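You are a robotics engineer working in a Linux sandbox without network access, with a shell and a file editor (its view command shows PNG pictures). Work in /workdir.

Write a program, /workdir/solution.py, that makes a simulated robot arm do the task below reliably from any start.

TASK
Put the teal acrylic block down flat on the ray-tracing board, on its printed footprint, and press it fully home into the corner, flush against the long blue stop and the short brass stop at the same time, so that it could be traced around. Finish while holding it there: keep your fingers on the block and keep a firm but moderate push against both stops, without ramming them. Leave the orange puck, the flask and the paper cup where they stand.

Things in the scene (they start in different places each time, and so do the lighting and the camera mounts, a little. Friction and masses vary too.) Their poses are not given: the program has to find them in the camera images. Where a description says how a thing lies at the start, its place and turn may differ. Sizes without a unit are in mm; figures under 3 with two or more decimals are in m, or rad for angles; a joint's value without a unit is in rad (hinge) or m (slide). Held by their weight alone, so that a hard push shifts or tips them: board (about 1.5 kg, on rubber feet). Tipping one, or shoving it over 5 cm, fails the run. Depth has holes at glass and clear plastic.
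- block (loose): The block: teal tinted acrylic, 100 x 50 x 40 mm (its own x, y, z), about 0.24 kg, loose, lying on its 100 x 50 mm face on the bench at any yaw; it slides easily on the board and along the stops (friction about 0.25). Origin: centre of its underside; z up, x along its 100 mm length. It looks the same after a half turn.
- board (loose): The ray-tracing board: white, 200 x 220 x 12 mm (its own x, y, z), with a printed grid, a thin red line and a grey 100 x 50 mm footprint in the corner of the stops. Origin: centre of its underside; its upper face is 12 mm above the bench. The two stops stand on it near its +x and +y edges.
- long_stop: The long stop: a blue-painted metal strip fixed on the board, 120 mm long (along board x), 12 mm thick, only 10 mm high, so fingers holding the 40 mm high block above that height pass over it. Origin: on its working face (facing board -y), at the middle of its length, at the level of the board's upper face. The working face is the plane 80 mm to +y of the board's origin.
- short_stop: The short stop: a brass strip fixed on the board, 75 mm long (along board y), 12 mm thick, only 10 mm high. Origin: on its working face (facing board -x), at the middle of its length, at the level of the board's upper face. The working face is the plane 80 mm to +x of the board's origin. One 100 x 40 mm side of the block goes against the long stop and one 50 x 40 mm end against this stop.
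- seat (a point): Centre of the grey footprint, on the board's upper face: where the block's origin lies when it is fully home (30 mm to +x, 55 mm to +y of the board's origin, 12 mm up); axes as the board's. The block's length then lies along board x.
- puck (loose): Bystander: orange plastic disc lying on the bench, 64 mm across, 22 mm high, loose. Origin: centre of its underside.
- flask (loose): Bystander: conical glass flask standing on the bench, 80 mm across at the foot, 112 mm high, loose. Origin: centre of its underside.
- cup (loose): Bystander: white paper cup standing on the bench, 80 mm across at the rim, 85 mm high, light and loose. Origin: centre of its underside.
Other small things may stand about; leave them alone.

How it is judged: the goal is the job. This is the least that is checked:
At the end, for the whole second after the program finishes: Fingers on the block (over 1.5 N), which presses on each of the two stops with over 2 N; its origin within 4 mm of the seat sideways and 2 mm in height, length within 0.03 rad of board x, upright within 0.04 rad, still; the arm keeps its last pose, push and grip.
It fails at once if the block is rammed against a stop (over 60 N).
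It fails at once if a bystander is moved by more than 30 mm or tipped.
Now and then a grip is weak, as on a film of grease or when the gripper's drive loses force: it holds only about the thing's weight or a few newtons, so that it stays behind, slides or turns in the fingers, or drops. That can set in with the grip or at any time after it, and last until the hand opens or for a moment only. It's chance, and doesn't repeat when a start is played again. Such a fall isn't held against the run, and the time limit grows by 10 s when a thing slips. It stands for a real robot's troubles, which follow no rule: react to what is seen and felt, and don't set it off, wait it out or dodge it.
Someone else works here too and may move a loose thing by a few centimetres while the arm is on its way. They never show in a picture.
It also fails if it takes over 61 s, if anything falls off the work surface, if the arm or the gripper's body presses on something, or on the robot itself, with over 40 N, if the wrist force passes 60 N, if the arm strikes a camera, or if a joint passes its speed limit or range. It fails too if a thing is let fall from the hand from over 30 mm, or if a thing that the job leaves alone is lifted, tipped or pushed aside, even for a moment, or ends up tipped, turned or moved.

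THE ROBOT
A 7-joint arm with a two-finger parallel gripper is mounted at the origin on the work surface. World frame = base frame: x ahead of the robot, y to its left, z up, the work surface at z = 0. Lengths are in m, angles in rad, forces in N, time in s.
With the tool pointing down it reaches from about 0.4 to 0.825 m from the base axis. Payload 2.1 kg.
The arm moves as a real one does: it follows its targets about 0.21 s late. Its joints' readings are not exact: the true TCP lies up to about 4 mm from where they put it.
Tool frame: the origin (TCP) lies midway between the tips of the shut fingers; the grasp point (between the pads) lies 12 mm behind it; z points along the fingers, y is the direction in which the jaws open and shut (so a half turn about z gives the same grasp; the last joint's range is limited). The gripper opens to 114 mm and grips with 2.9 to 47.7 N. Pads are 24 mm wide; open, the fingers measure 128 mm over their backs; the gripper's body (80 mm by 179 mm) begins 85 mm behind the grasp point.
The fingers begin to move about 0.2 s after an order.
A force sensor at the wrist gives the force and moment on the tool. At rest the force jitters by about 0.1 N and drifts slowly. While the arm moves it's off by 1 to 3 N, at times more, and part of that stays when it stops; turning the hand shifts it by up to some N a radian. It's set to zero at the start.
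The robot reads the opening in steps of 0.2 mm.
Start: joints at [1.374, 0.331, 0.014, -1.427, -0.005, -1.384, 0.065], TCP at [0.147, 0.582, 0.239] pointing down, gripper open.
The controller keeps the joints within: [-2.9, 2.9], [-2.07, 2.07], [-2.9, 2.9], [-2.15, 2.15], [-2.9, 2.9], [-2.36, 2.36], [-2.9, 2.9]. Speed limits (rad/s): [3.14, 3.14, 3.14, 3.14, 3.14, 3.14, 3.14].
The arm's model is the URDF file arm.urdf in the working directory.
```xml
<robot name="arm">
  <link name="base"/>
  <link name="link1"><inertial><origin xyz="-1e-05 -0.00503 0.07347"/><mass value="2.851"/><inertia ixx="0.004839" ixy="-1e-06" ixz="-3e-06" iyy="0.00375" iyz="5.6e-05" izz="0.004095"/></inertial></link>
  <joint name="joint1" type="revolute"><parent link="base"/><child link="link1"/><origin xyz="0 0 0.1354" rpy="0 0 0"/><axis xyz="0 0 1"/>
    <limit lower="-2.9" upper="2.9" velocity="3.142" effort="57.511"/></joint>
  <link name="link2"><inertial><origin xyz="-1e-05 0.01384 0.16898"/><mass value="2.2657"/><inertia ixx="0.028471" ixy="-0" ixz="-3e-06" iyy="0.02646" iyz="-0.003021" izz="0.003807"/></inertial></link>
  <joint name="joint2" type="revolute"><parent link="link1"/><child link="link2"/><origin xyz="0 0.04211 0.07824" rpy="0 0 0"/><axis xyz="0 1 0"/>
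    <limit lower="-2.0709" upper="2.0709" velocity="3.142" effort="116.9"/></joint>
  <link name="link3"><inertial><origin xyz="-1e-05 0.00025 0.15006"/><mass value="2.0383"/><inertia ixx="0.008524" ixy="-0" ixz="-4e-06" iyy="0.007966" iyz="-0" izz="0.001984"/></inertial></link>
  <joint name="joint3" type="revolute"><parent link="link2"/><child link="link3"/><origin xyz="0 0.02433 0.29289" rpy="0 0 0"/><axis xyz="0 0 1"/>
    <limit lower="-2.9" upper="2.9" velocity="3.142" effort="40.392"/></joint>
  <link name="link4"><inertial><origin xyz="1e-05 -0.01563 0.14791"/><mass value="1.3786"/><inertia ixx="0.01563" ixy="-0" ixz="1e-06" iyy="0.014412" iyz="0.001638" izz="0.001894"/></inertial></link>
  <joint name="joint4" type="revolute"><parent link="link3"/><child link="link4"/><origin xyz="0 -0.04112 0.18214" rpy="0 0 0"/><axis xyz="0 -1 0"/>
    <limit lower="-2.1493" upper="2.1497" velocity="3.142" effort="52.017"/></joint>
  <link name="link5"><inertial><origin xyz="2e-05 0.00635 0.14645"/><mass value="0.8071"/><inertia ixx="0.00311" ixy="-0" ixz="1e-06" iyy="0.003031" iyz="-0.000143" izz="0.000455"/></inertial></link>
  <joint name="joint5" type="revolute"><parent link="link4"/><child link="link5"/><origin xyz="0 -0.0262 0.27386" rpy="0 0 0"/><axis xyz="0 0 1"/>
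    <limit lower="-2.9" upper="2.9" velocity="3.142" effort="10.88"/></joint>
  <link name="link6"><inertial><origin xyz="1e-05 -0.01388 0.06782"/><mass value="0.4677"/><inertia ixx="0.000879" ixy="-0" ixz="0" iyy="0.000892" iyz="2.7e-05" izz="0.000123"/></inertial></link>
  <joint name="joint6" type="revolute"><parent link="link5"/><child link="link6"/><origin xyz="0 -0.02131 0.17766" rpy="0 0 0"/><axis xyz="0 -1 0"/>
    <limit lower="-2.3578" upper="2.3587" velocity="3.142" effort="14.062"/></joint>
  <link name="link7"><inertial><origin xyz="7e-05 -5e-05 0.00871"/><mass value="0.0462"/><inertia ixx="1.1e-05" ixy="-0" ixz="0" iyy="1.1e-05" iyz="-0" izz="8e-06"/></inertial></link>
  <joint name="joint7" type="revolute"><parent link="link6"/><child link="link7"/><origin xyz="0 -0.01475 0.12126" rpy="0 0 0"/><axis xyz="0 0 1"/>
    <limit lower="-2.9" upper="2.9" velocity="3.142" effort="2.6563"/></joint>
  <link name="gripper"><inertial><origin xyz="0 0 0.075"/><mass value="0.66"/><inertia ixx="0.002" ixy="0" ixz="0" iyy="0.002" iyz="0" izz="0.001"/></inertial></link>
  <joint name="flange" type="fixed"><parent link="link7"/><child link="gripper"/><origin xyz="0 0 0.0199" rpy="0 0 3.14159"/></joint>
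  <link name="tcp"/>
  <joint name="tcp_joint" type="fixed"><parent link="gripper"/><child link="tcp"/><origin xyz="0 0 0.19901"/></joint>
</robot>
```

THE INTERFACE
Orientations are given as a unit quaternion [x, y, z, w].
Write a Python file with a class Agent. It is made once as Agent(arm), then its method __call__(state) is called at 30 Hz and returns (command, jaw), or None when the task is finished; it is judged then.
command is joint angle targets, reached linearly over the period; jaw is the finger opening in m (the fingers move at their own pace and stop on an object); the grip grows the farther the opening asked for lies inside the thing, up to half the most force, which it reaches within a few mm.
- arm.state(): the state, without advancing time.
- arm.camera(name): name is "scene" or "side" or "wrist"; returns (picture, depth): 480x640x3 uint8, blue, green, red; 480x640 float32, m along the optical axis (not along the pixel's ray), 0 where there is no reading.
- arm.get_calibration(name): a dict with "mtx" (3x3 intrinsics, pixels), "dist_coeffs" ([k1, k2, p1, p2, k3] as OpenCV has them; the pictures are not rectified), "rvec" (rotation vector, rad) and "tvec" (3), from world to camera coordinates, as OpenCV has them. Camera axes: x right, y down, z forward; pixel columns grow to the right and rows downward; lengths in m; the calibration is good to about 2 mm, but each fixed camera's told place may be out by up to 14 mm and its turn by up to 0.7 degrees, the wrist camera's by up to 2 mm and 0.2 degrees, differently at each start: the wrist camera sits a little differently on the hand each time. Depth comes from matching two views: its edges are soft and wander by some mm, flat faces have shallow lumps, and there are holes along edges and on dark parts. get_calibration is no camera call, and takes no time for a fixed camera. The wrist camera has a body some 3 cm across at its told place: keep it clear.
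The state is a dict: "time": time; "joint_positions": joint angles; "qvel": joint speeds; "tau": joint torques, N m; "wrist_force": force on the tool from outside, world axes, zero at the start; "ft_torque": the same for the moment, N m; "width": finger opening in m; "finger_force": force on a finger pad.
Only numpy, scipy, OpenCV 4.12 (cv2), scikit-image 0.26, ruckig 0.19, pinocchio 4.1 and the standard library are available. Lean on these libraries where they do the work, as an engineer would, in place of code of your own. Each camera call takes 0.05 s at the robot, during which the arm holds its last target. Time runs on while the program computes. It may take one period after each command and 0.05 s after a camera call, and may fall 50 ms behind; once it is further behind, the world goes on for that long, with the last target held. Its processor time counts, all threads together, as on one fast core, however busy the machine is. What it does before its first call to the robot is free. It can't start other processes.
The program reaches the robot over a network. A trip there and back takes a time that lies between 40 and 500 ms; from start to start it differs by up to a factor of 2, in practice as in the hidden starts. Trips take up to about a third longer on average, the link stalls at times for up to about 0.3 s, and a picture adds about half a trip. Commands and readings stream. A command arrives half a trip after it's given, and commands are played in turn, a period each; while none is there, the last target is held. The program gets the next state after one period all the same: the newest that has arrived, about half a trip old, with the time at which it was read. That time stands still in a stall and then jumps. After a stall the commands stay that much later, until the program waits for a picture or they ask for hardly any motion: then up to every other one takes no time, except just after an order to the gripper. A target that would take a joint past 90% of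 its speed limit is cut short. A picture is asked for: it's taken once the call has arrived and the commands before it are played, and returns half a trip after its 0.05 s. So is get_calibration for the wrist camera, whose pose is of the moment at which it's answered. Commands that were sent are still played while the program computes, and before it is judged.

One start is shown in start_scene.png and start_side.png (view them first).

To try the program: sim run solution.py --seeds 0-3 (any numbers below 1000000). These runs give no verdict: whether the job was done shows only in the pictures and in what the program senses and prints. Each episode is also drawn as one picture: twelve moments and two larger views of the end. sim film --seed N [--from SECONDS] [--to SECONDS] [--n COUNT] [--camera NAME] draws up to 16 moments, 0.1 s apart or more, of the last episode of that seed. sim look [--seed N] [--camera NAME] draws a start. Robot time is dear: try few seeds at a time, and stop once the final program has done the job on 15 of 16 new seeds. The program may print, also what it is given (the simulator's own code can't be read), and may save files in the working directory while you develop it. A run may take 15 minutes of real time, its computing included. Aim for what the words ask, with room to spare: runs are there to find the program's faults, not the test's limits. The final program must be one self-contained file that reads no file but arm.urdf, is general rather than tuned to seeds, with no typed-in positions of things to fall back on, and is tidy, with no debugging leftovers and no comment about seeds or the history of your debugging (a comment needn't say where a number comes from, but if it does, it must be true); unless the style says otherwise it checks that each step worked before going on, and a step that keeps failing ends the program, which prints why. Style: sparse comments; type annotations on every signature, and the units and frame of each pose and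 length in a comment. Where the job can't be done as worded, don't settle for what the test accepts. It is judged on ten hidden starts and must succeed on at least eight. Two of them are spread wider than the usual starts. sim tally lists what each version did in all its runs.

View /workdir/start_scene.png

View /workdir/start_side.png

```bash
cd /workdir; ls -la; sim --help; sim run --help; sim look --help; nproc; which python python3; python3 -c "import cv2, pinocchio, ruckig; print('ok')"
```

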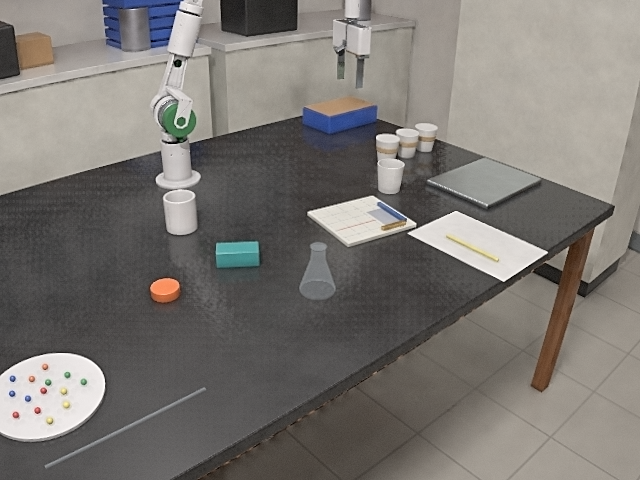

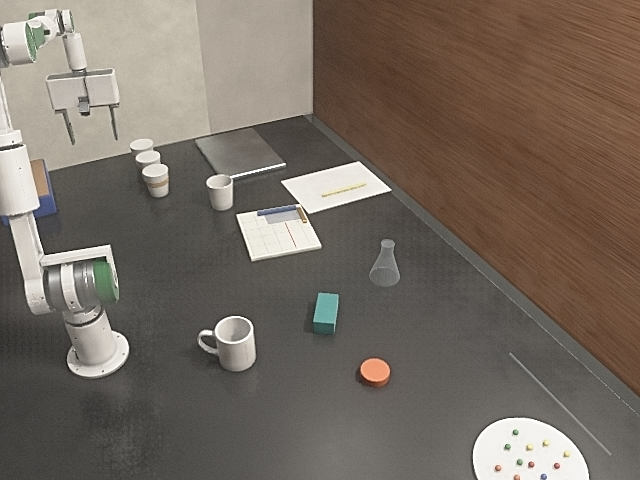

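```text
total 860
drwxr-xr-x  3 agent agent   4096 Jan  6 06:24 .
drwxr-xr-x 23 root  root    4096 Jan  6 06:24 ..
-rw-r--r--  1 agent agent   3466 Jan  1  1970 arm.urdf
drwxr-xr-x  2 agent agent   4096 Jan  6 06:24 pics
-rw-r--r--  1 agent agent 416370 Jan  1  1970 start_scene.png
-rw-r--r--  1 agent agent 444410 Jan  1  1970 start_side.png
usage: sim [-h] {run,look,film,tally} ...

positional arguments:
  {run,look,film,tally}

options:
  -h, --help            show this help message and exit
usage: sim run [-h] [--seeds SEEDS] [--film] program

positional arguments:
  program

options:
  -h, --help     show this help message and exit
  --seeds SEEDS
  --film
usage: sim look [-h] [--seed SEED] [--camera CAMERA]

options:
  -h, --help       show this help message and exit
  --seed SEED
  --camera CAMERA
4
/bin/python
/bin/python3
ok
```

```bash
cd /workdir; sim film --help; for s in 1 2 3 4 5 6; do sim look --seed $s; done; sim look --seed 1 --camera wrist; ls pics; sim tally
```

```text
usage: sim film [-h] [--seed SEED] [--from START] [--to STOP] [--n N]
                [--camera CAMERA]

options:
  -h, --help       show this help message and exit
  --seed SEED
  --from START
  --to STOP
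  --n N
  --camera CAMERA
picture: /workdir/pics/look_1.png
picture: /workdir/pics/look_2.png
picture: /workdir/pics/look_3.png
picture: /workdir/pics/look_4.png
picture: /workdir/pics/look_5.png
picture: /workdir/pics/look_6.png
picture: /workdir/pics/look_7.png
look_1.png
look_2.png
look_3.png
look_4.png
look_5.png
look_6.png
look_7.png
no runs yet
```

```bash
cd /workdir; python3 -c "
import cv2,numpy as np
ims=[cv2.imread(f'pics/look_{i}.png') for i in range(1,8)]
print([i.shape for i in ims])
cv2.imwrite('m.png',np.vstack([np.hstack(ims[0:3]),np.hstack(ims[3:6])]))
"
```

View /workdir/m.png

View /workdir/pics/look_7.png

```text
[(480, 640, 3), (480, 640, 3), (480, 640, 3), (480, 640, 3), (480, 640, 3), (480, 640, 3), (480, 640, 3)]
```

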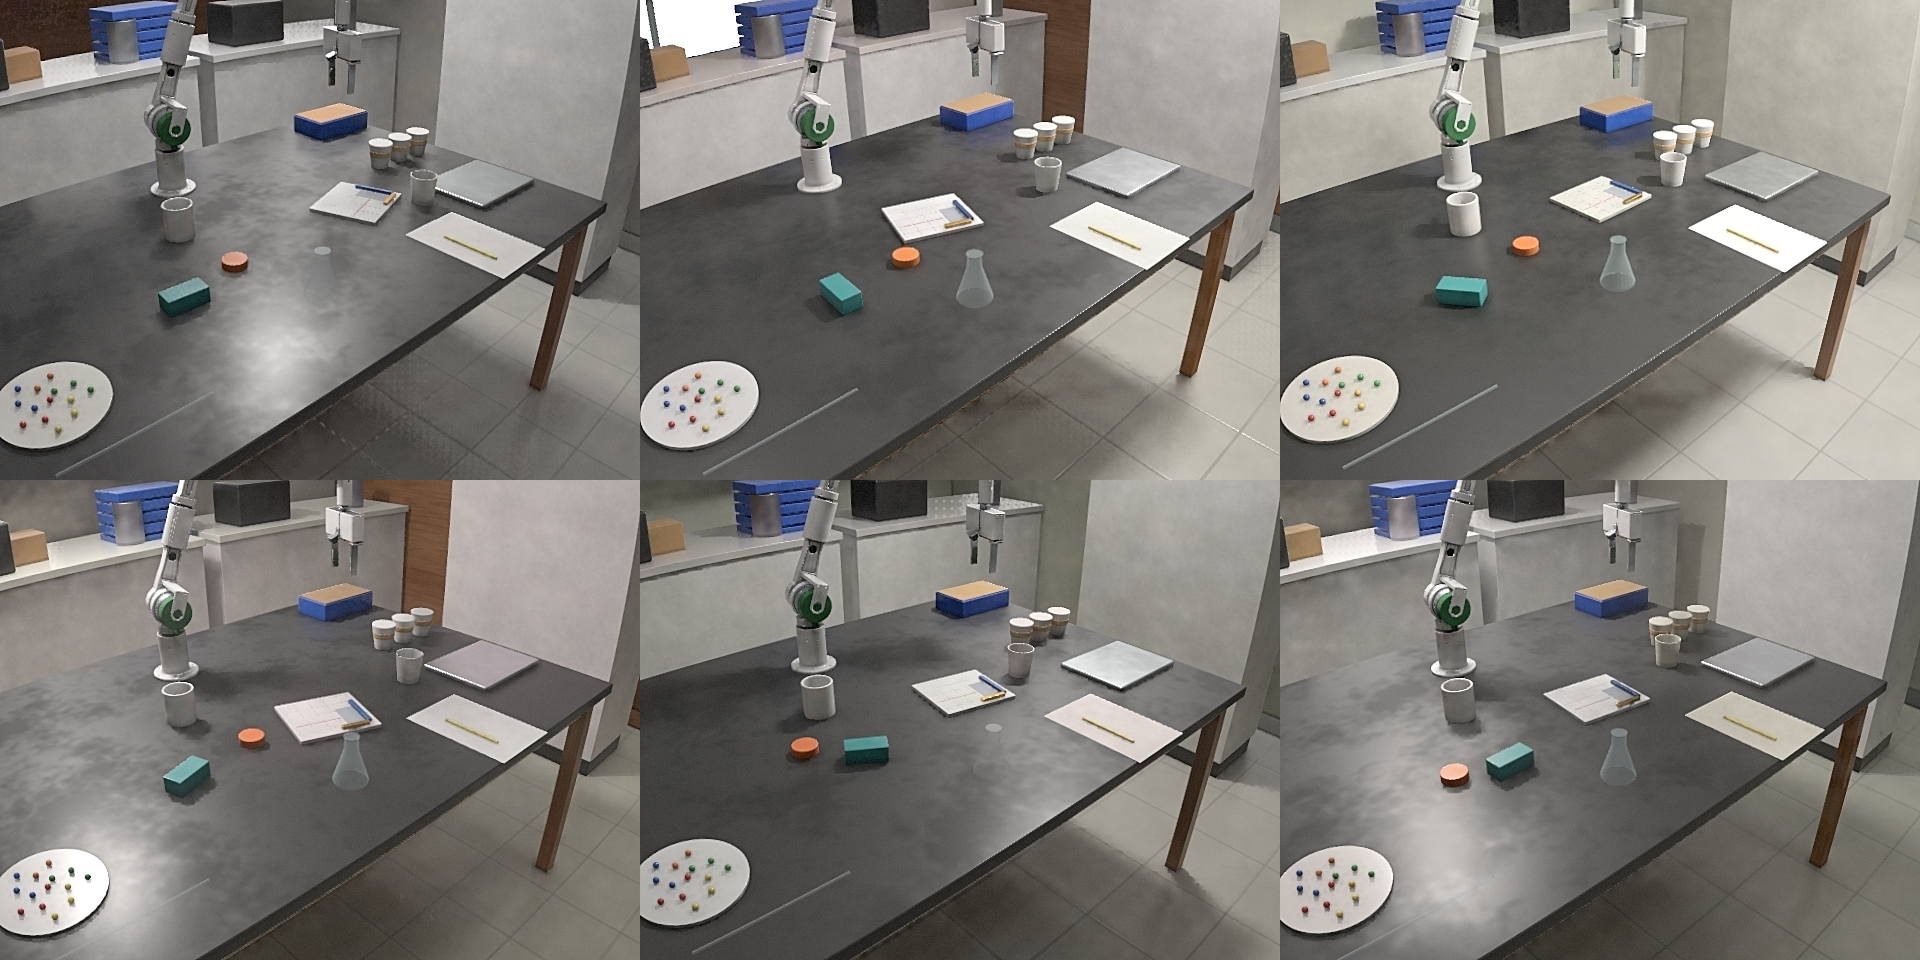

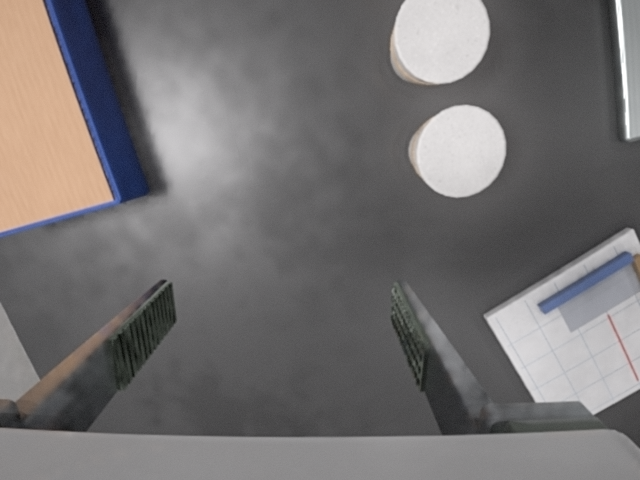

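```bash
cd /workdir; mkdir -p data; cat > survey.py <<'E'
import numpy as np, pinocchio as pin, cv2, pickle, time, os
from scipy.spatial.transform import Rotation as Rot
m=pin.buildModelFromUrdf('arm.urdf'); d=m.createData(); F=m.getFrameId('tcp')
def fk(q):
    pin.framesForwardKinematics(m,d,np.array(q)); return d.oMf[F].homogeneous.copy()
def down(yaw): return Rot.from_euler('z',yaw).as_matrix()@np.diag([1,-1,-1.])
def ik(p,R,q):
    q=np.array(q)
    for i in range(100):
        T=fk(q); e=np.r_[p-T[:3,3],pin.log3(R@T[:3,:3].T),-q[2]]
        if np.abs(e).max()<1e-6: break
        J=np.vstack([pin.computeFrameJacobian(m,d,q,F,pin.LOCAL_WORLD_ALIGNED),np.eye(7)[2]])
        dq=np.linalg.solve(J.T@J+1e-6*np.eye(7),J.T@e); q+=dq*min(1,.3/np.abs(dq).max())
    return q
class Agent:
    def __init__(s,arm): s.arm=arm; s.g=s.run(); s.rec=[]; s.log=[]
    def __call__(s,st):
        s.st=st; s.log.append(st); return next(s.g,None)
    def snap(s,n):
        t0=s.arm.state()['time']
        im,dp=s.arm.camera(n); t1=s.arm.state()['time']; c=s.arm.get_calibration(n); st=s.arm.state()
        print(n,t0,t1,st['time'])
        s.rec.append(dict(n=n,im=im,dp=dp,c=c,st=st))
        T=np.eye(4); T[:3,:3]=cv2.Rodrigues(np.array(c['rvec']))[0]; T[:3,3]=np.ravel(c['tvec']); T=np.linalg.inv(T)
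        if n=='wrist': print(np.round(np.linalg.inv(fk(st['joint_positions']))@T,4))
        else: print(np.round(T,3))
        if len(s.rec)<4: print(c['mtx'],c['dist_coeffs'])
    def go(s,p,yaw,T):
        q1=ik(np.array(p),down(yaw),s.q); q0=s.q; n=int(T*30); print(np.round(q1,2))
        for i in range(1,n+1):
            u=i/n; s.q=q0+(q1-q0)*(10*u**3-15*u**4+6*u**5); yield s.q,.114
        for i in range(25): yield s.q,.114
        print('err',np.round(fk(s.st['joint_positions'])[:3,3]-p,4),s.st['wrist_force'])
    def run(s):
        s.q=np.array(s.st['joint_positions']); T=fk(s.q); print(np.round(T,3)); print(s.st)
        y0=np.arctan2(T[1,0],T[0,0]); b=y0-np.arctan2(T[1,3],T[0,3])
        b=np.pi*np.round(b/np.pi)
        for n in ('scene','side','wrist'): s.snap(n)
        for p,y in (((.5,.18,.2),.3),((.5,.18,.15),-1.2),((.52,-.05,.22),0),((.5,-.22,.2),-.4)):
            yield from s.go(p,b+y,1.8); s.snap('wrist')
        for n in ('scene','side'): s.snap(n)
        pickle.dump((s.rec,s.log),open(f'data/survey_{len(os.listdir("data"))}.pkl','wb'))
E
sim run survey.py --seeds 1
```

```text
seed 1: ran (13.06 s)
  peaks (forces smoothed over 0.04 s; joint_speed as a share of its limit): {'wrist_N': 0.85, 'joint_speed': 0.52}
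  printed:
    [[ 0.244  0.97  -0.005  0.144]
     [ 0.97  -0.244  0.004  0.583]
     [ 0.003 -0.006 -1.     0.238]
     [ 0.     0.     0.     1.   ]]
    {'time': 0.0, 'joint_positions': array([ 1.37368622e+00,  3.30607843e-01,  1.72037607e-02, -1.42730367e+00,
           -1.40274972e-04, -1.38065746e+00,  6.53186691e-02]), 'qvel': array([-0.0026505 , -0.00028622,  0.00273703,  0.00334513,  0.00282384,
            0.00296343,  0.00151509]), 'tau': array([ 9.06197467e-02, -2.39099466e+01, -8.65087813e-01,  1.25635819e+01,
           -3.76609724e-01,  7.09403528e-03,  2.74454699e-02]), 'wrist_force': array([0., 0., 0.]), 'ft_torque': array([ 0.00528265, -0.01208645,  0.0035759 ]), 'finger_force': 0.0, 'width': 0.113471}
    scene 0.0 0.0917 0.0917
    [[ 0.679  0.35  -0.646  1.525]
     [ 0.734 -0.309  0.604 -0.819]
     [ 0.012 -0.884 -0.467  0.713]
     [ 0.     0.     0.     1.   ]]
    [[590.3039011    0.         314.94339909]
     [  0.         590.3039011  237.24550575]
     [  0.           0.           1.        ]] [-0.18817582  0.          0.          0.          0.        ]
    side 0.0917 0.2083 0.2083
    [[ 0.872 -0.325  0.365  0.054]
     [-0.488 -0.543  0.683 -0.952]
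     [-0.023 -0.774 -0.632  0.961]
     [ 0.     0.     0.     1.   ]]
    [[558.57707398   0.         317.61260604]
     [  0.         558.57707398 245.7447958 ]
     [  0.           0.           1.        ]] [-0.1048554  0.         0.         0.         0.       ]
    wrist 0.2083 0.3167 0.3583
    [[ 5.000e-04 -9.619e-01 -2.736e-01  8.240e-02]
     [ 1.000e+00  2.000e-04  9.000e-04  1.740e-02]
     [-8.000e-04 -2.736e-01  9.619e-01 -1.787e-01]
     [ 0.000e+00  0.000e+00  0.000e+00  1.000e+00]]
    [[371.49942955   0.         317.81248476]
     [  0.         371.49942955 242.0267846 ]
     [  0.           0.           1.        ]] [-0.05702747  0.          0.          0.          0.        ]
    [ 0.42  0.21 -0.   -1.67 -0.   -1.26  0.12]
    err [ 0.0002  0.0005 -0.    ] [-2.49711329 -0.0558868  -0.08952946]
    wrist 2.9917 3.1083 3.15
    [[ 5.000e-04 -9.619e-01 -2.736e-01  8.240e-02]
     [ 1.000e+00  2.000e-04  9.000e-04  1.740e-02]
     [-8.000e-04 -2.736e-01  9.619e-01 -1.787e-01]
     [ 0.000e+00  0.000e+00  0.000e+00  1.000e+00]]
    [ 0.42  0.25  0.   -1.74 -0.   -1.15  1.62]
    err [ 0.     -0.0003  0.    ] [-3.48058223  2.66392869  0.28978888]
    wrist 5.7833 5.9 5.9417
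    [[ 5.000e-04 -9.619e-01 -2.736e-01  8.240e-02]
     [ 1.000e+00  2.000e-04  9.000e-04  1.740e-02]
     [-8.000e-04 -2.736e-01  9.619e-01 -1.787e-01]
     [ 0.000e+00  0.000e+00  0.000e+00  1.000e+00]]
    [-0.03  0.18  0.   -1.66  0.   -1.3  -0.03]
    err [-0.     -0.0002 -0.    ] [-2.79593325  0.19219554  0.05757974]
    wrist 8.575 8.6917 8.7333
    [[ 5.000e-04 -9.619e-01 -2.736e-01  8.240e-02]
     [ 1.000e+00  2.000e-04  9.000e-04  1.740e-02]
     [-8.000e-04 -2.736e-01  9.619e-01 -1.787e-01]
     [ 0.000e+00  0.000e+00  0.000e+00  1.000e+00]]
    [-0.35  0.24  0.   -1.63  0.   -1.27  0.05]
    err [0.     0.0001 0.    ] [-2.8815534   0.95119015 -0.0352511 ]
    wrist 11.3667 11.475 11.5167
    [[ 5.000e-04 -9.619e-01 -2.736e-01  8.240e-02]
     [ 1.000e+00  2.000e-04  9.000e-04  1.740e-02]
     [-8.000e-04 -2.736e-01  9.619e-01 -1.787e-01]
     [ 0.000e+00  0.000e+00  0.000e+00  1.000e+00]]
    scene 11.5167 11.6333 11.6333
    [[ 0.679  0.35  -0.646  1.525]
     [ 0.734 -0.309  0.604 -0.819]
     [ 0.012 -0.884 -0.467  0.713]
     [ 0.     0.     0.     1.   ]]
    side 11.6333 11.7417 11.7417
    [[ 0.872 -0.325  0.365  0.054]
     [-0.488 -0.543  0.683 -0.952]
     [-0.023 -0.774 -0.632  0.961]
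     [ 0.     0.     0.     1.   ]]
seed 1 drawn, picture: /workdir/pics/film_1_1.png
1 run
```

```bash
cd /workdir; python3 -c "
import cv2,numpy as np,pickle
rec,log=pickle.load(open('data/survey_0.pkl','rb'))
rows=[]
def dv(d):
    v=d[d>0]; lo,hi=np.percentile(v,[10,90]); x=cv2.applyColorMap(np.clip((d-lo)/(hi-lo)*255,0,255).astype('u1'),cv2.COLORMAP_JET); x[d==0]=0; return x
cv2.imwrite('m.png',np.vstack([np.hstack([rec[i]['im'] for i in (3,4,6)]),np.hstack([dv(rec[i]['dp']) for i in (3,4,6)])]))
cv2.imwrite('m2.png',np.vstack([np.hstack([rec[i]['im'] for i in (0,1,5)]),np.hstack([dv(rec[i]['dp']) for i in (0,1,5)])]))
for s in log[::6]: print(round(s['time'],3),np.round(s['wrist_force'],2),np.round(s['ft_torque'],3),np.round(s['joint_positions'],4))
"
```

View /workdir/m.png

View /workdir/m2.png

```text
0.0 [0. 0. 0.] [ 0.005 -0.012  0.004] [ 1.3737e+00  3.3060e-01  1.7200e-02 -1.4273e+00 -1.0000e-04 -1.3807e+00
  6.5300e-02]
0.558 [-0.07  0.2   0.19] [-0.002  0.009 -0.003] [ 1.3737e+00  3.3060e-01  1.7200e-02 -1.4272e+00 -1.0000e-04 -1.3807e+00
  6.5300e-02]
0.758 [-0.58  0.87 -1.36] [ 0.01   0.031 -0.002] [ 1.3651e+00  3.2920e-01  1.7900e-02 -1.4272e+00  1.1000e-03 -1.3785e+00
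  6.5300e-02]
0.958 [ 0.46  0.15 -1.  ] [ 0.026  0.059 -0.001] [ 1.3099e+00  3.2250e-01  1.8000e-02 -1.4406e+00  1.2000e-03 -1.3718e+00
  6.8400e-02]
1.158 [-2.37 -0.56 -1.96] [0.044 0.029 0.011] [ 1.1958e+00  3.0850e-01  1.7600e-02 -1.4693e+00  1.2000e-03 -1.3573e+00
  7.4300e-02]
1.358 [0.44 0.41 1.02] [ 0.026  0.    -0.001] [ 1.0296e+00  2.8820e-01  1.3900e-02 -1.5108e+00  9.0000e-04 -1.3365e+00
  8.2900e-02]
1.558 [-1.54  0.49  0.17] [ 0.008 -0.03   0.007] [ 8.3730e-01  2.6470e-01  9.6000e-03 -1.5586e+00  8.0000e-04 -1.3127e+00
  9.2700e-02]
1.758 [-2.57 -0.65 -0.09] [-0.024 -0.033 -0.005] [ 6.5550e-01  2.4250e-01  6.0000e-04 -1.6038e+00  3.0000e-04 -1.2905e+00
  1.0240e-01]
1.958 [-1.56 -0.35 -0.42] [-0.044 -0.019  0.013] [ 5.1850e-01  2.2540e-01 -3.8000e-03 -1.6383e+00  1.0000e-04 -1.2737e+00
  1.0980e-01]
2.158 [-1.2   0.09 -0.7 ] [-0.066 -0.005  0.014] [ 4.4210e-01  2.1580e-01 -5.0000e-03 -1.6578e+00  1.0000e-04 -1.2662e+00
  1.1370e-01]
2.358 [-2.03 -0.25  0.08] [-0.032 -0.004 -0.016] [ 4.1910e-01  2.1290e-01 -3.5000e-03 -1.6659e+00  3.0000e-04 -1.2647e+00
  1.1490e-01]
2.558 [-2.08  0.4  -0.43] [-0.015  0.005  0.015] [ 4.1960e-01  2.1250e-01  4.3000e-03 -1.6678e+00  5.0000e-04 -1.2594e+00
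  1.1420e-01]
2.758 [-2.41 -0.1   0.2 ] [-0.004  0.026 -0.014] [ 4.1470e-01  2.1240e-01  3.1000e-03 -1.6684e+00  1.0000e-04 -1.2581e+00
  1.1450e-01]
2.958 [-2.68 -0.04  0.02] [-0.017  0.022 -0.006] [ 4.1460e-01  2.1240e-01  1.3000e-03 -1.6685e+00  1.0000e-04 -1.2595e+00
  1.1480e-01]
3.317 [-2.27  0.2   0.01] [-0.004  0.009 -0.008] [ 4.1460e-01  2.1250e-01  1.0000e-04 -1.6686e+00  1.0000e-04 -1.2604e+00
  1.1520e-01]
3.517 [-2.56  0.27 -0.02] [-0.006  0.012  0.017] [ 4.1460e-01  2.1240e-01  0.0000e+00 -1.6691e+00  1.0000e-04 -1.2604e+00
  1.2730e-01]
3.717 [-2.14  0.14 -0.1 ] [-0.016  0.026  0.017] [ 0.4146  0.2124  0.     -1.6724  0.     -1.2553  0.1966]
3.917 [-3.61  0.59 -0.96] [-0.026  0.013  0.001] [ 0.4146  0.2142  0.     -1.68   -0.     -1.2437  0.3587]
4.117 [-2.34  0.14  0.83] [-0.02   0.012 -0.017] [ 0.4146  0.2203  0.     -1.6918 -0.     -1.2257  0.6061]
4.317 [-2.45  0.64 -0.25] [-0.019  0.031 -0.02 ] [ 0.4146  0.2277  0.     -1.7058 -0.     -1.2044  0.9005]
4.517 [-2.78  2.14  0.61] [-0.002  0.017 -0.026] [ 0.4146  0.235   0.     -1.7194 -0.     -1.1836  1.1947]
4.717 [-3.01  1.81  0.1 ] [-0.007  0.022 -0.047] [ 0.4146  0.2408  0.     -1.7302 -0.     -1.1672  1.4224]
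4.917 [-3.76  2.63 -0.3 ] [-0.017  0.017 -0.063] [ 0.4146  0.2443  0.     -1.7366 -0.     -1.1583  1.558 ]
5.117 [-3.31  2.75  0.39] [-0.01   0.028 -0.057] [ 0.4146  0.2465  0.     -1.7389 -0.     -1.157   1.606 ]
5.317 [-3.48  2.88  0.52] [ 0.004  0.023 -0.046] [ 0.4146  0.249   0.     -1.7394 -0.     -1.1539  1.6147]
5.517 [-3.4   2.6   0.51] [-0.011  0.022 -0.05 ] [ 0.4146  0.25    0.     -1.7395 -0.     -1.1526  1.6156]
5.717 [-3.61  2.72  0.28] [-0.013  0.04  -0.048] [ 4.1460e-01  2.5030e-01  0.0000e+00 -1.7395e+00 -1.0000e-04 -1.1521e+00
  1.6156e+00]
6.075 [-3.6   2.48  0.56] [-0.017  0.031 -0.076] [ 4.1470e-01  2.5030e-01  0.0000e+00 -1.7395e+00 -1.0000e-04 -1.1519e+00
  1.6156e+00]
6.275 [-3.82  2.72  0.37] [ 0.002  0.024 -0.066] [ 4.1480e-01  2.5030e-01  1.0000e-04 -1.7395e+00 -0.0000e+00 -1.1519e+00
  1.6067e+00]
6.475 [-2.73  2.34 -0.86] [-0.007  0.014 -0.035] [ 4.0090e-01  2.5030e-01 -1.0000e-04 -1.7395e+00 -0.0000e+00 -1.1567e+00
  1.5435e+00]
6.675 [-4.39  1.68 -0.01] [ 0.024  0.019 -0.048] [ 3.5810e-01  2.4530e-01 -0.0000e+00 -1.7336e+00  1.0000e-04 -1.1703e+00
  1.3835e+00]
6.875 [-2.48  1.84  0.12] [ 0.011  0.021 -0.051] [ 2.8890e-01  2.3460e-01 -1.0000e-04 -1.7209e+00  1.0000e-04 -1.1886e+00
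  1.1264e+00]
7.075 [-3.32  2.09  1.46] [-0.005  0.013 -0.04 ] [ 2.0330e-01  2.2130e-01 -1.0000e-04 -1.7054e+00 -0.0000e+00 -1.2173e+00
  8.0920e-01]
7.275 [-2.73 -0.6  -0.78] [-0.024 -0.001  0.019] [ 1.1540e-01  2.0790e-01 -2.0000e-04 -1.6897e+00 -1.0000e-04 -1.2462e+00
  4.8140e-01]
7.475 [-2.71  0.09  1.71] [-0.051  0.026 -0.024] [ 4.3300e-02  1.9680e-01 -1.2000e-03 -1.6769e+00 -4.0000e-04 -1.2701e+00
  2.1950e-01]
7.675 [-2.54 -0.96  0.05] [-0.002  0.023 -0.007] [-1.2000e-03  1.8980e-01 -1.1000e-03 -1.6688e+00 -2.0000e-04 -1.2851e+00
  5.3600e-02]
7.875 [-2.65  0.39 -0.29] [-0.022  0.015 -0.001] [-1.9300e-02  1.8670e-01 -1.1000e-03 -1.6649e+00 -2.0000e-04 -1.2931e+00
 -1.2100e-02]
8.075 [-2.96  0.58  0.33] [-0.013 -0.002 -0.012] [-2.3600e-02  1.8370e-01 -1.1000e-03 -1.6612e+00 -1.0000e-04 -1.2977e+00
 -2.4500e-02]
8.275 [-2.94  0.4   0.05] [ 0.     0.02  -0.014] [-2.4700e-02  1.8240e-01 -1.1000e-03 -1.6599e+00 -1.0000e-04 -1.2993e+00
 -2.5800e-02]
8.475 [-2.67  0.3  -0.07] [-0.024  0.006 -0.009] [-2.5000e-02  1.8210e-01 -8.0000e-04 -1.6595e+00 -1.0000e-04 -1.2999e+00
 -2.5700e-02]
8.833 [-2.91  0.34  0.29] [ 0.001  0.009 -0.009] [-2.5100e-02  1.8200e-01 -1.0000e-04 -1.6593e+00 -1.0000e-04 -1.3002e+00
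 -2.5500e-02]
9.033 [-2.69  0.11 -0.09] [-0.002  0.015 -0.011] [-2.5800e-02  1.8200e-01  0.0000e+00 -1.6592e+00 -1.0000e-04 -1.3002e+00
 -2.5000e-02]
9.233 [-2.28  0.72  0.3 ] [ 0.026 -0.004  0.004] [-3.3000e-02  1.8200e-01  7.0000e-04 -1.6583e+00  1.0000e-04 -1.3001e+00
 -2.2600e-02]
9.433 [-2.81  0.8   0.51] [ 0.012  0.014 -0.003] [-6.2700e-02  1.8670e-01  7.0000e-04 -1.6558e+00  1.0000e-04 -1.2972e+00
 -1.5600e-02]
9.633 [-3.71  0.25  0.09] [-0.016  0.01  -0.012] [-1.1170e-01  1.9740e-01  6.0000e-04 -1.6517e+00 -0.0000e+00 -1.2919e+00
 -4.0000e-03]
9.833 [-2.46  0.22  0.57] [-0.01   0.017 -0.024] [-1.7340e-01  2.0960e-01  6.0000e-04 -1.6464e+00 -1.0000e-04 -1.2852e+00
  1.0900e-02]
10.033 [-2.51  0.28 -0.16] [-0.019  0.013 -0.017] [-2.3740e-01  2.2160e-01  6.0000e-04 -1.6408e+00 -1.0000e-04 -1.2787e+00
  2.6300e-02]
10.233 [-3.19  0.18  1.57] [-0.051  0.028 -0.014] [-2.9390e-01  2.3180e-01 -6.0000e-04 -1.6361e+00 -5.0000e-04 -1.2737e+00
  3.9900e-02]
10.433 [-3.22  0.87  0.81] [-0.034  0.019 -0.016] [-3.2780e-01  2.3860e-01  4.0000e-04 -1.6329e+00 -3.0000e-04 -1.2701e+00
  4.8600e-02]
10.633 [-2.97  0.76 -0.51] [ 0.001  0.037 -0.027] [-3.4240e-01  2.4150e-01  4.0000e-04 -1.6315e+00 -2.0000e-04 -1.2685e+00
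  5.2200e-02]
10.833 [-3.1   1.05  0.02] [-0.005  0.001 -0.011] [-3.4570e-01  2.4220e-01  5.0000e-04 -1.6312e+00 -1.0000e-04 -1.2681e+00
  5.3100e-02]
11.033 [-2.89  1.12  0.16] [-0.009 -0.005 -0.033] [-3.4630e-01  2.4230e-01  4.0000e-04 -1.6311e+00  1.0000e-04 -1.2681e+00
  5.3200e-02]
11.233 [-3.01  0.9   0.03] [-0.012  0.014 -0.009] [-0.3467  0.2424  0.     -1.6311  0.     -1.2681  0.0532]
```

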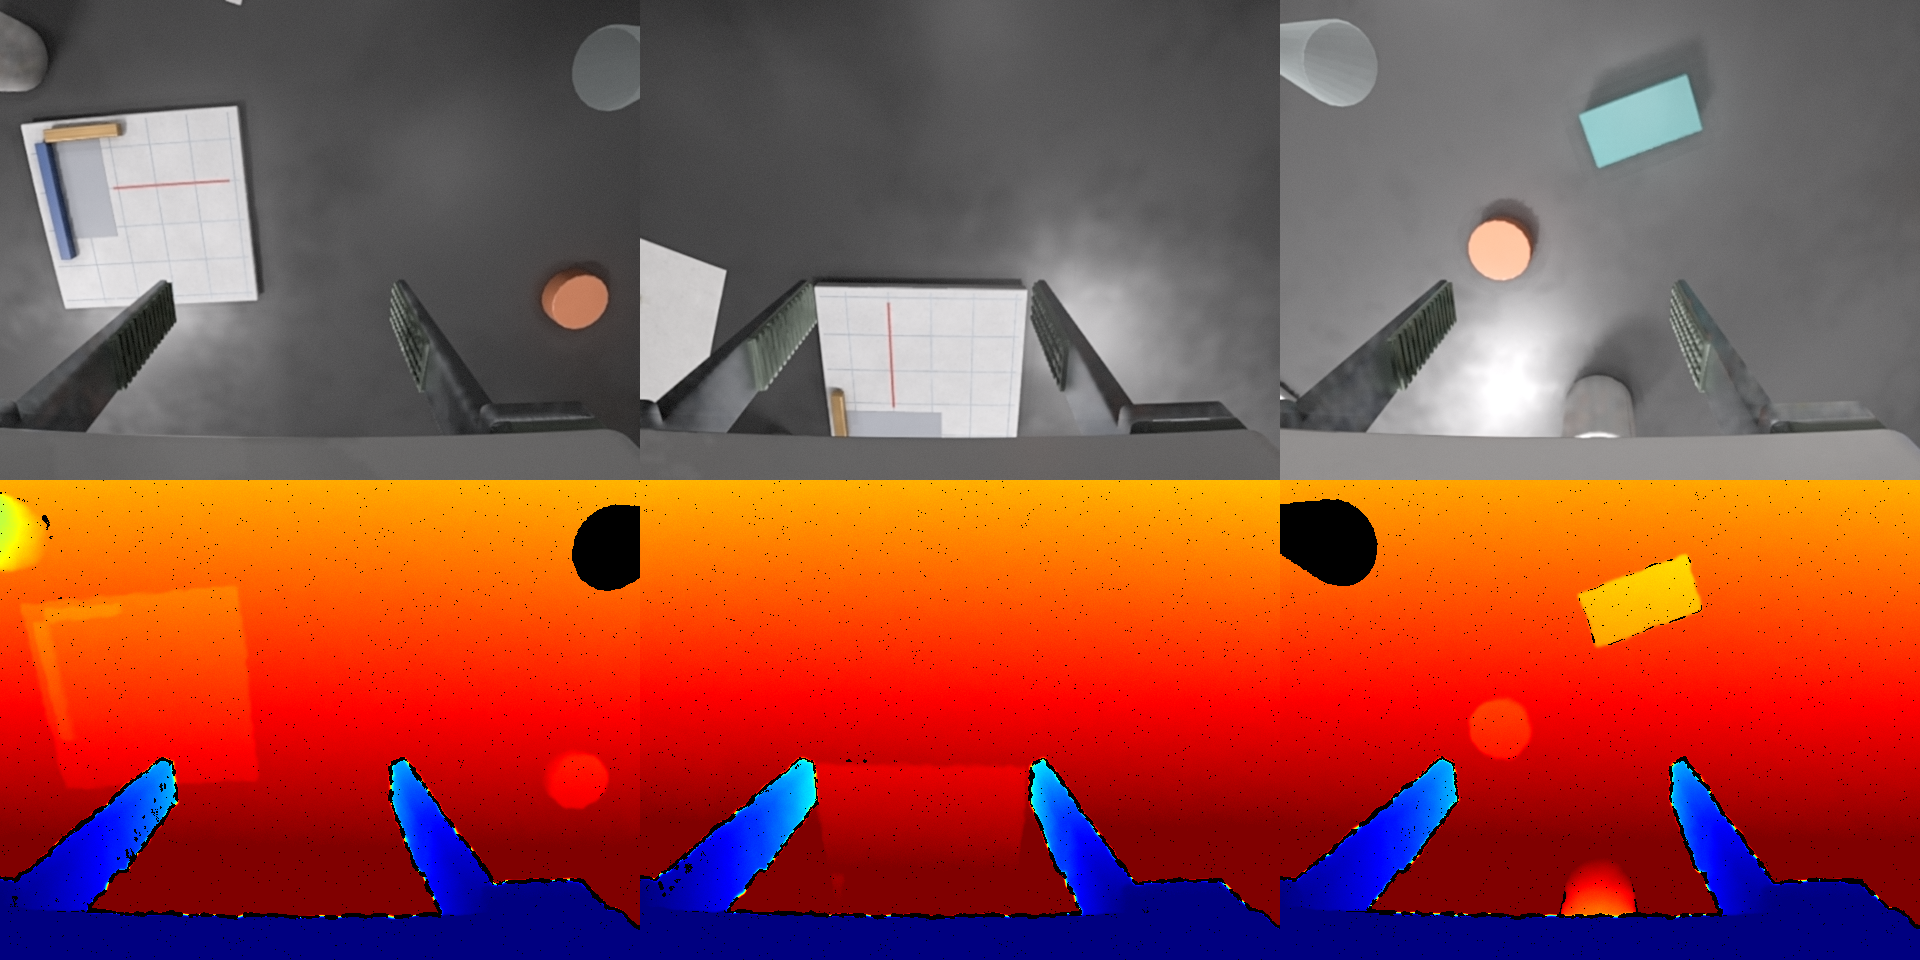

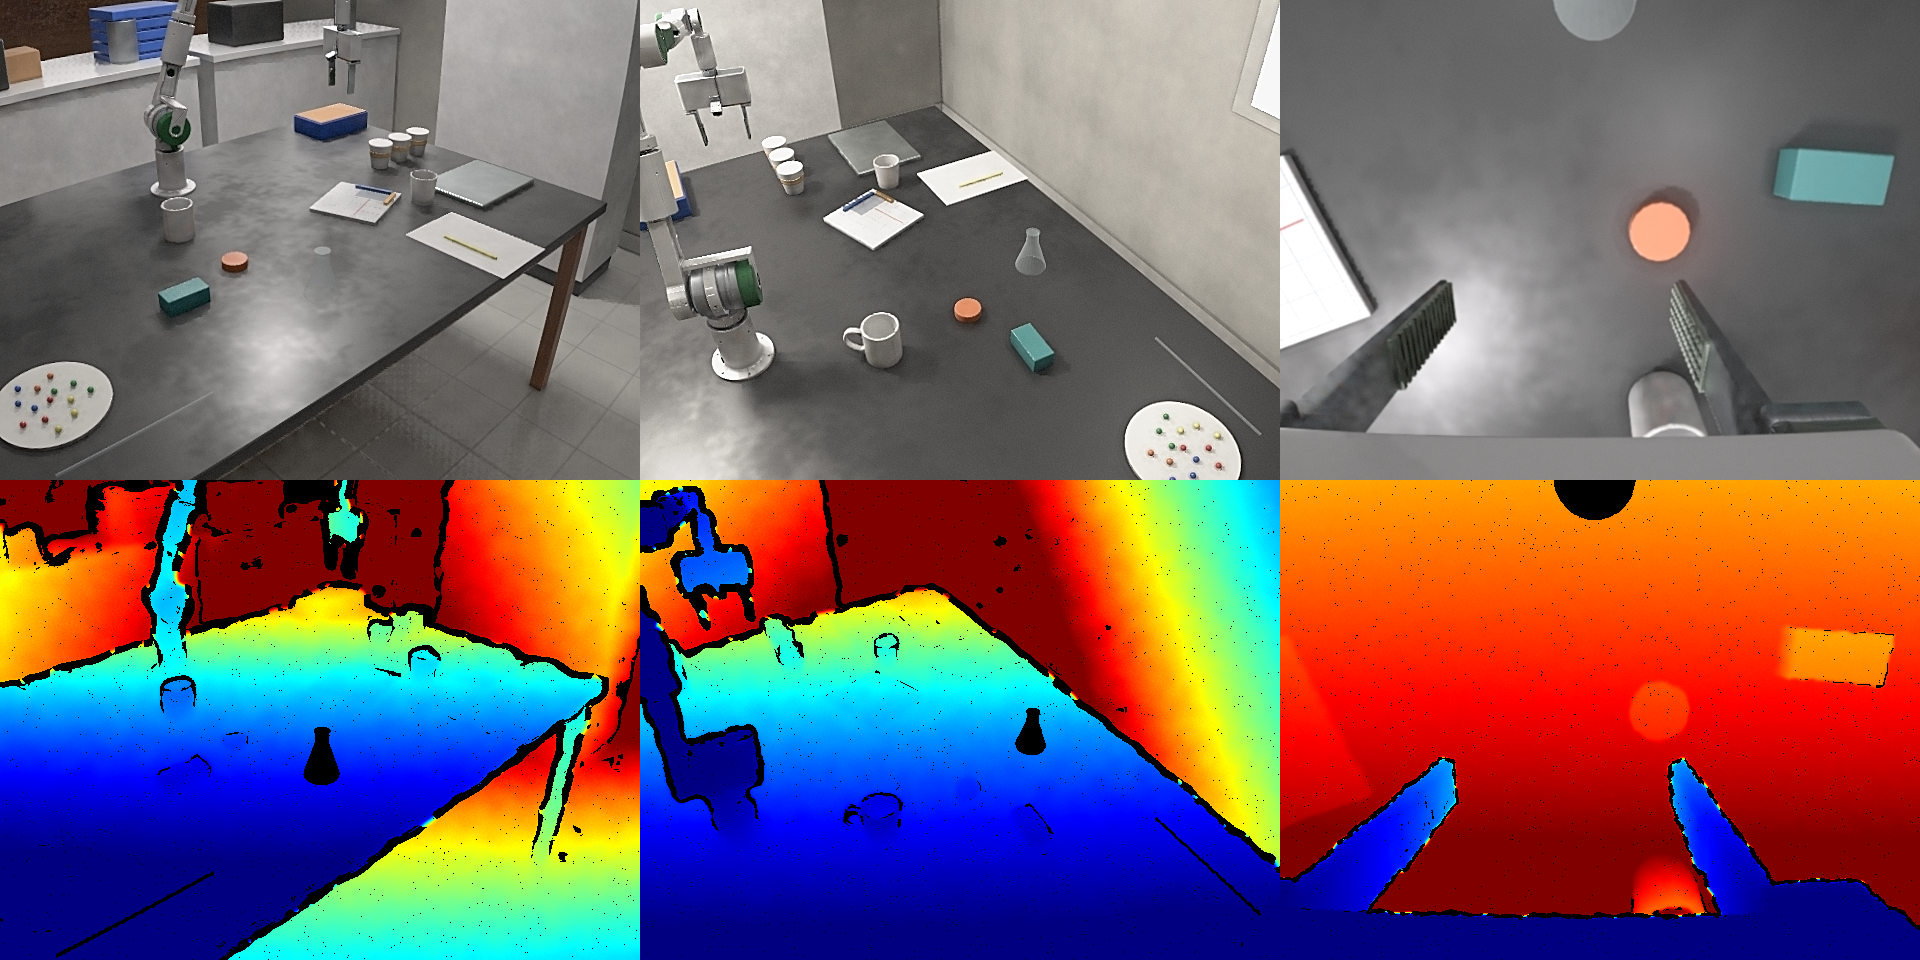

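```bash
cd /workdir; cat > t1.py <<'E'
import cv2,numpy as np,pickle
rec,log=pickle.load(open('data/survey_0.pkl','rb'))
outs=[]
for r in rec:
    c=r['c']; K=np.array(c['mtx']); D=np.array(c['dist_coeffs']); R=cv2.Rodrigues(np.array(c['rvec']))[0]; t=np.ravel(c['tvec'])
    uv=np.mgrid[0:480,0:640][::-1].reshape(2,-1).T.astype('f4')
    n=cv2.undistortPoints(uv[:,None],K,D)[:,0]; P=((np.c_[n,np.ones(len(n))]*r['dp'].reshape(-1,1))-t)@R
    ok=(r['dp'].ravel()>0)&(abs(P[:,2])<.03)&(P[:,0]>.2)&(P[:,0]<.9)&(abs(P[:,1])<.6)
    A=np.c_[P[:,:2]-[.55,0],np.ones(len(P))]; k=ok
    for th in (.01,.005,.004,.004):
        w=np.linalg.lstsq(A[k],P[k,2],rcond=None)[0]; e=P[:,2]-A@w; k=ok&(abs(e)<th)
    print(r['n'],w.round(4),e[k].std())
    x=cv2.applyColorMap(np.clip((e.reshape(480,640)+.01)/.035*255,0,255).astype('u1'),cv2.COLORMAP_JET); outs.append(x)
cv2.imwrite('m.png',np.vstack([np.hstack([outs[i] for i in (0,1)]),np.hstack([outs[i] for i in (3,6)])]))
r=rec[3];c=r['c']
def ortho(z):
    g=np.mgrid[0:900,0:900].reshape(2,-1).T*.0004
    W=np.c_[g[:,1]+.30,.48-g[:,0],np.full(len(g),z)]
    p=cv2.projectPoints(W,np.array(c['rvec']),np.array(c['tvec']),np.array(c['mtx']),np.array(c['dist_coeffs']))[0].reshape(900,900,2).astype('f4')
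    return cv2.remap(r['im'],p,None,cv2.INTER_CUBIC)
cv2.imwrite('m2.png',np.hstack([ortho(.012),ortho(.022)]))
E
python3 t1.py
```

View /workdir/m.png

View /workdir/m2.png

```text
scene [ 0.0025  0.0069 -0.0072] 0.002054894046032775
side [-0.0048 -0.0003 -0.0147] 0.002101228193253105
wrist [ 0.015  -0.0488  0.0273] 0.002122533569232847
wrist [-0.0044 -0.0063 -0.0012] 0.000861847950308366
wrist [-0.0037 -0.0044 -0.0015] 0.0008245753126122361
wrist [-0.0065 -0.0039 -0.0025] 0.0008848855224920803
wrist [-0.0073 -0.0018 -0.003 ] 0.0008515273119551466
scene [ 0.0034  0.007  -0.0073] 0.002038546835773257
side [-0.0051 -0.0005 -0.0147] 0.0020920539696464577
```

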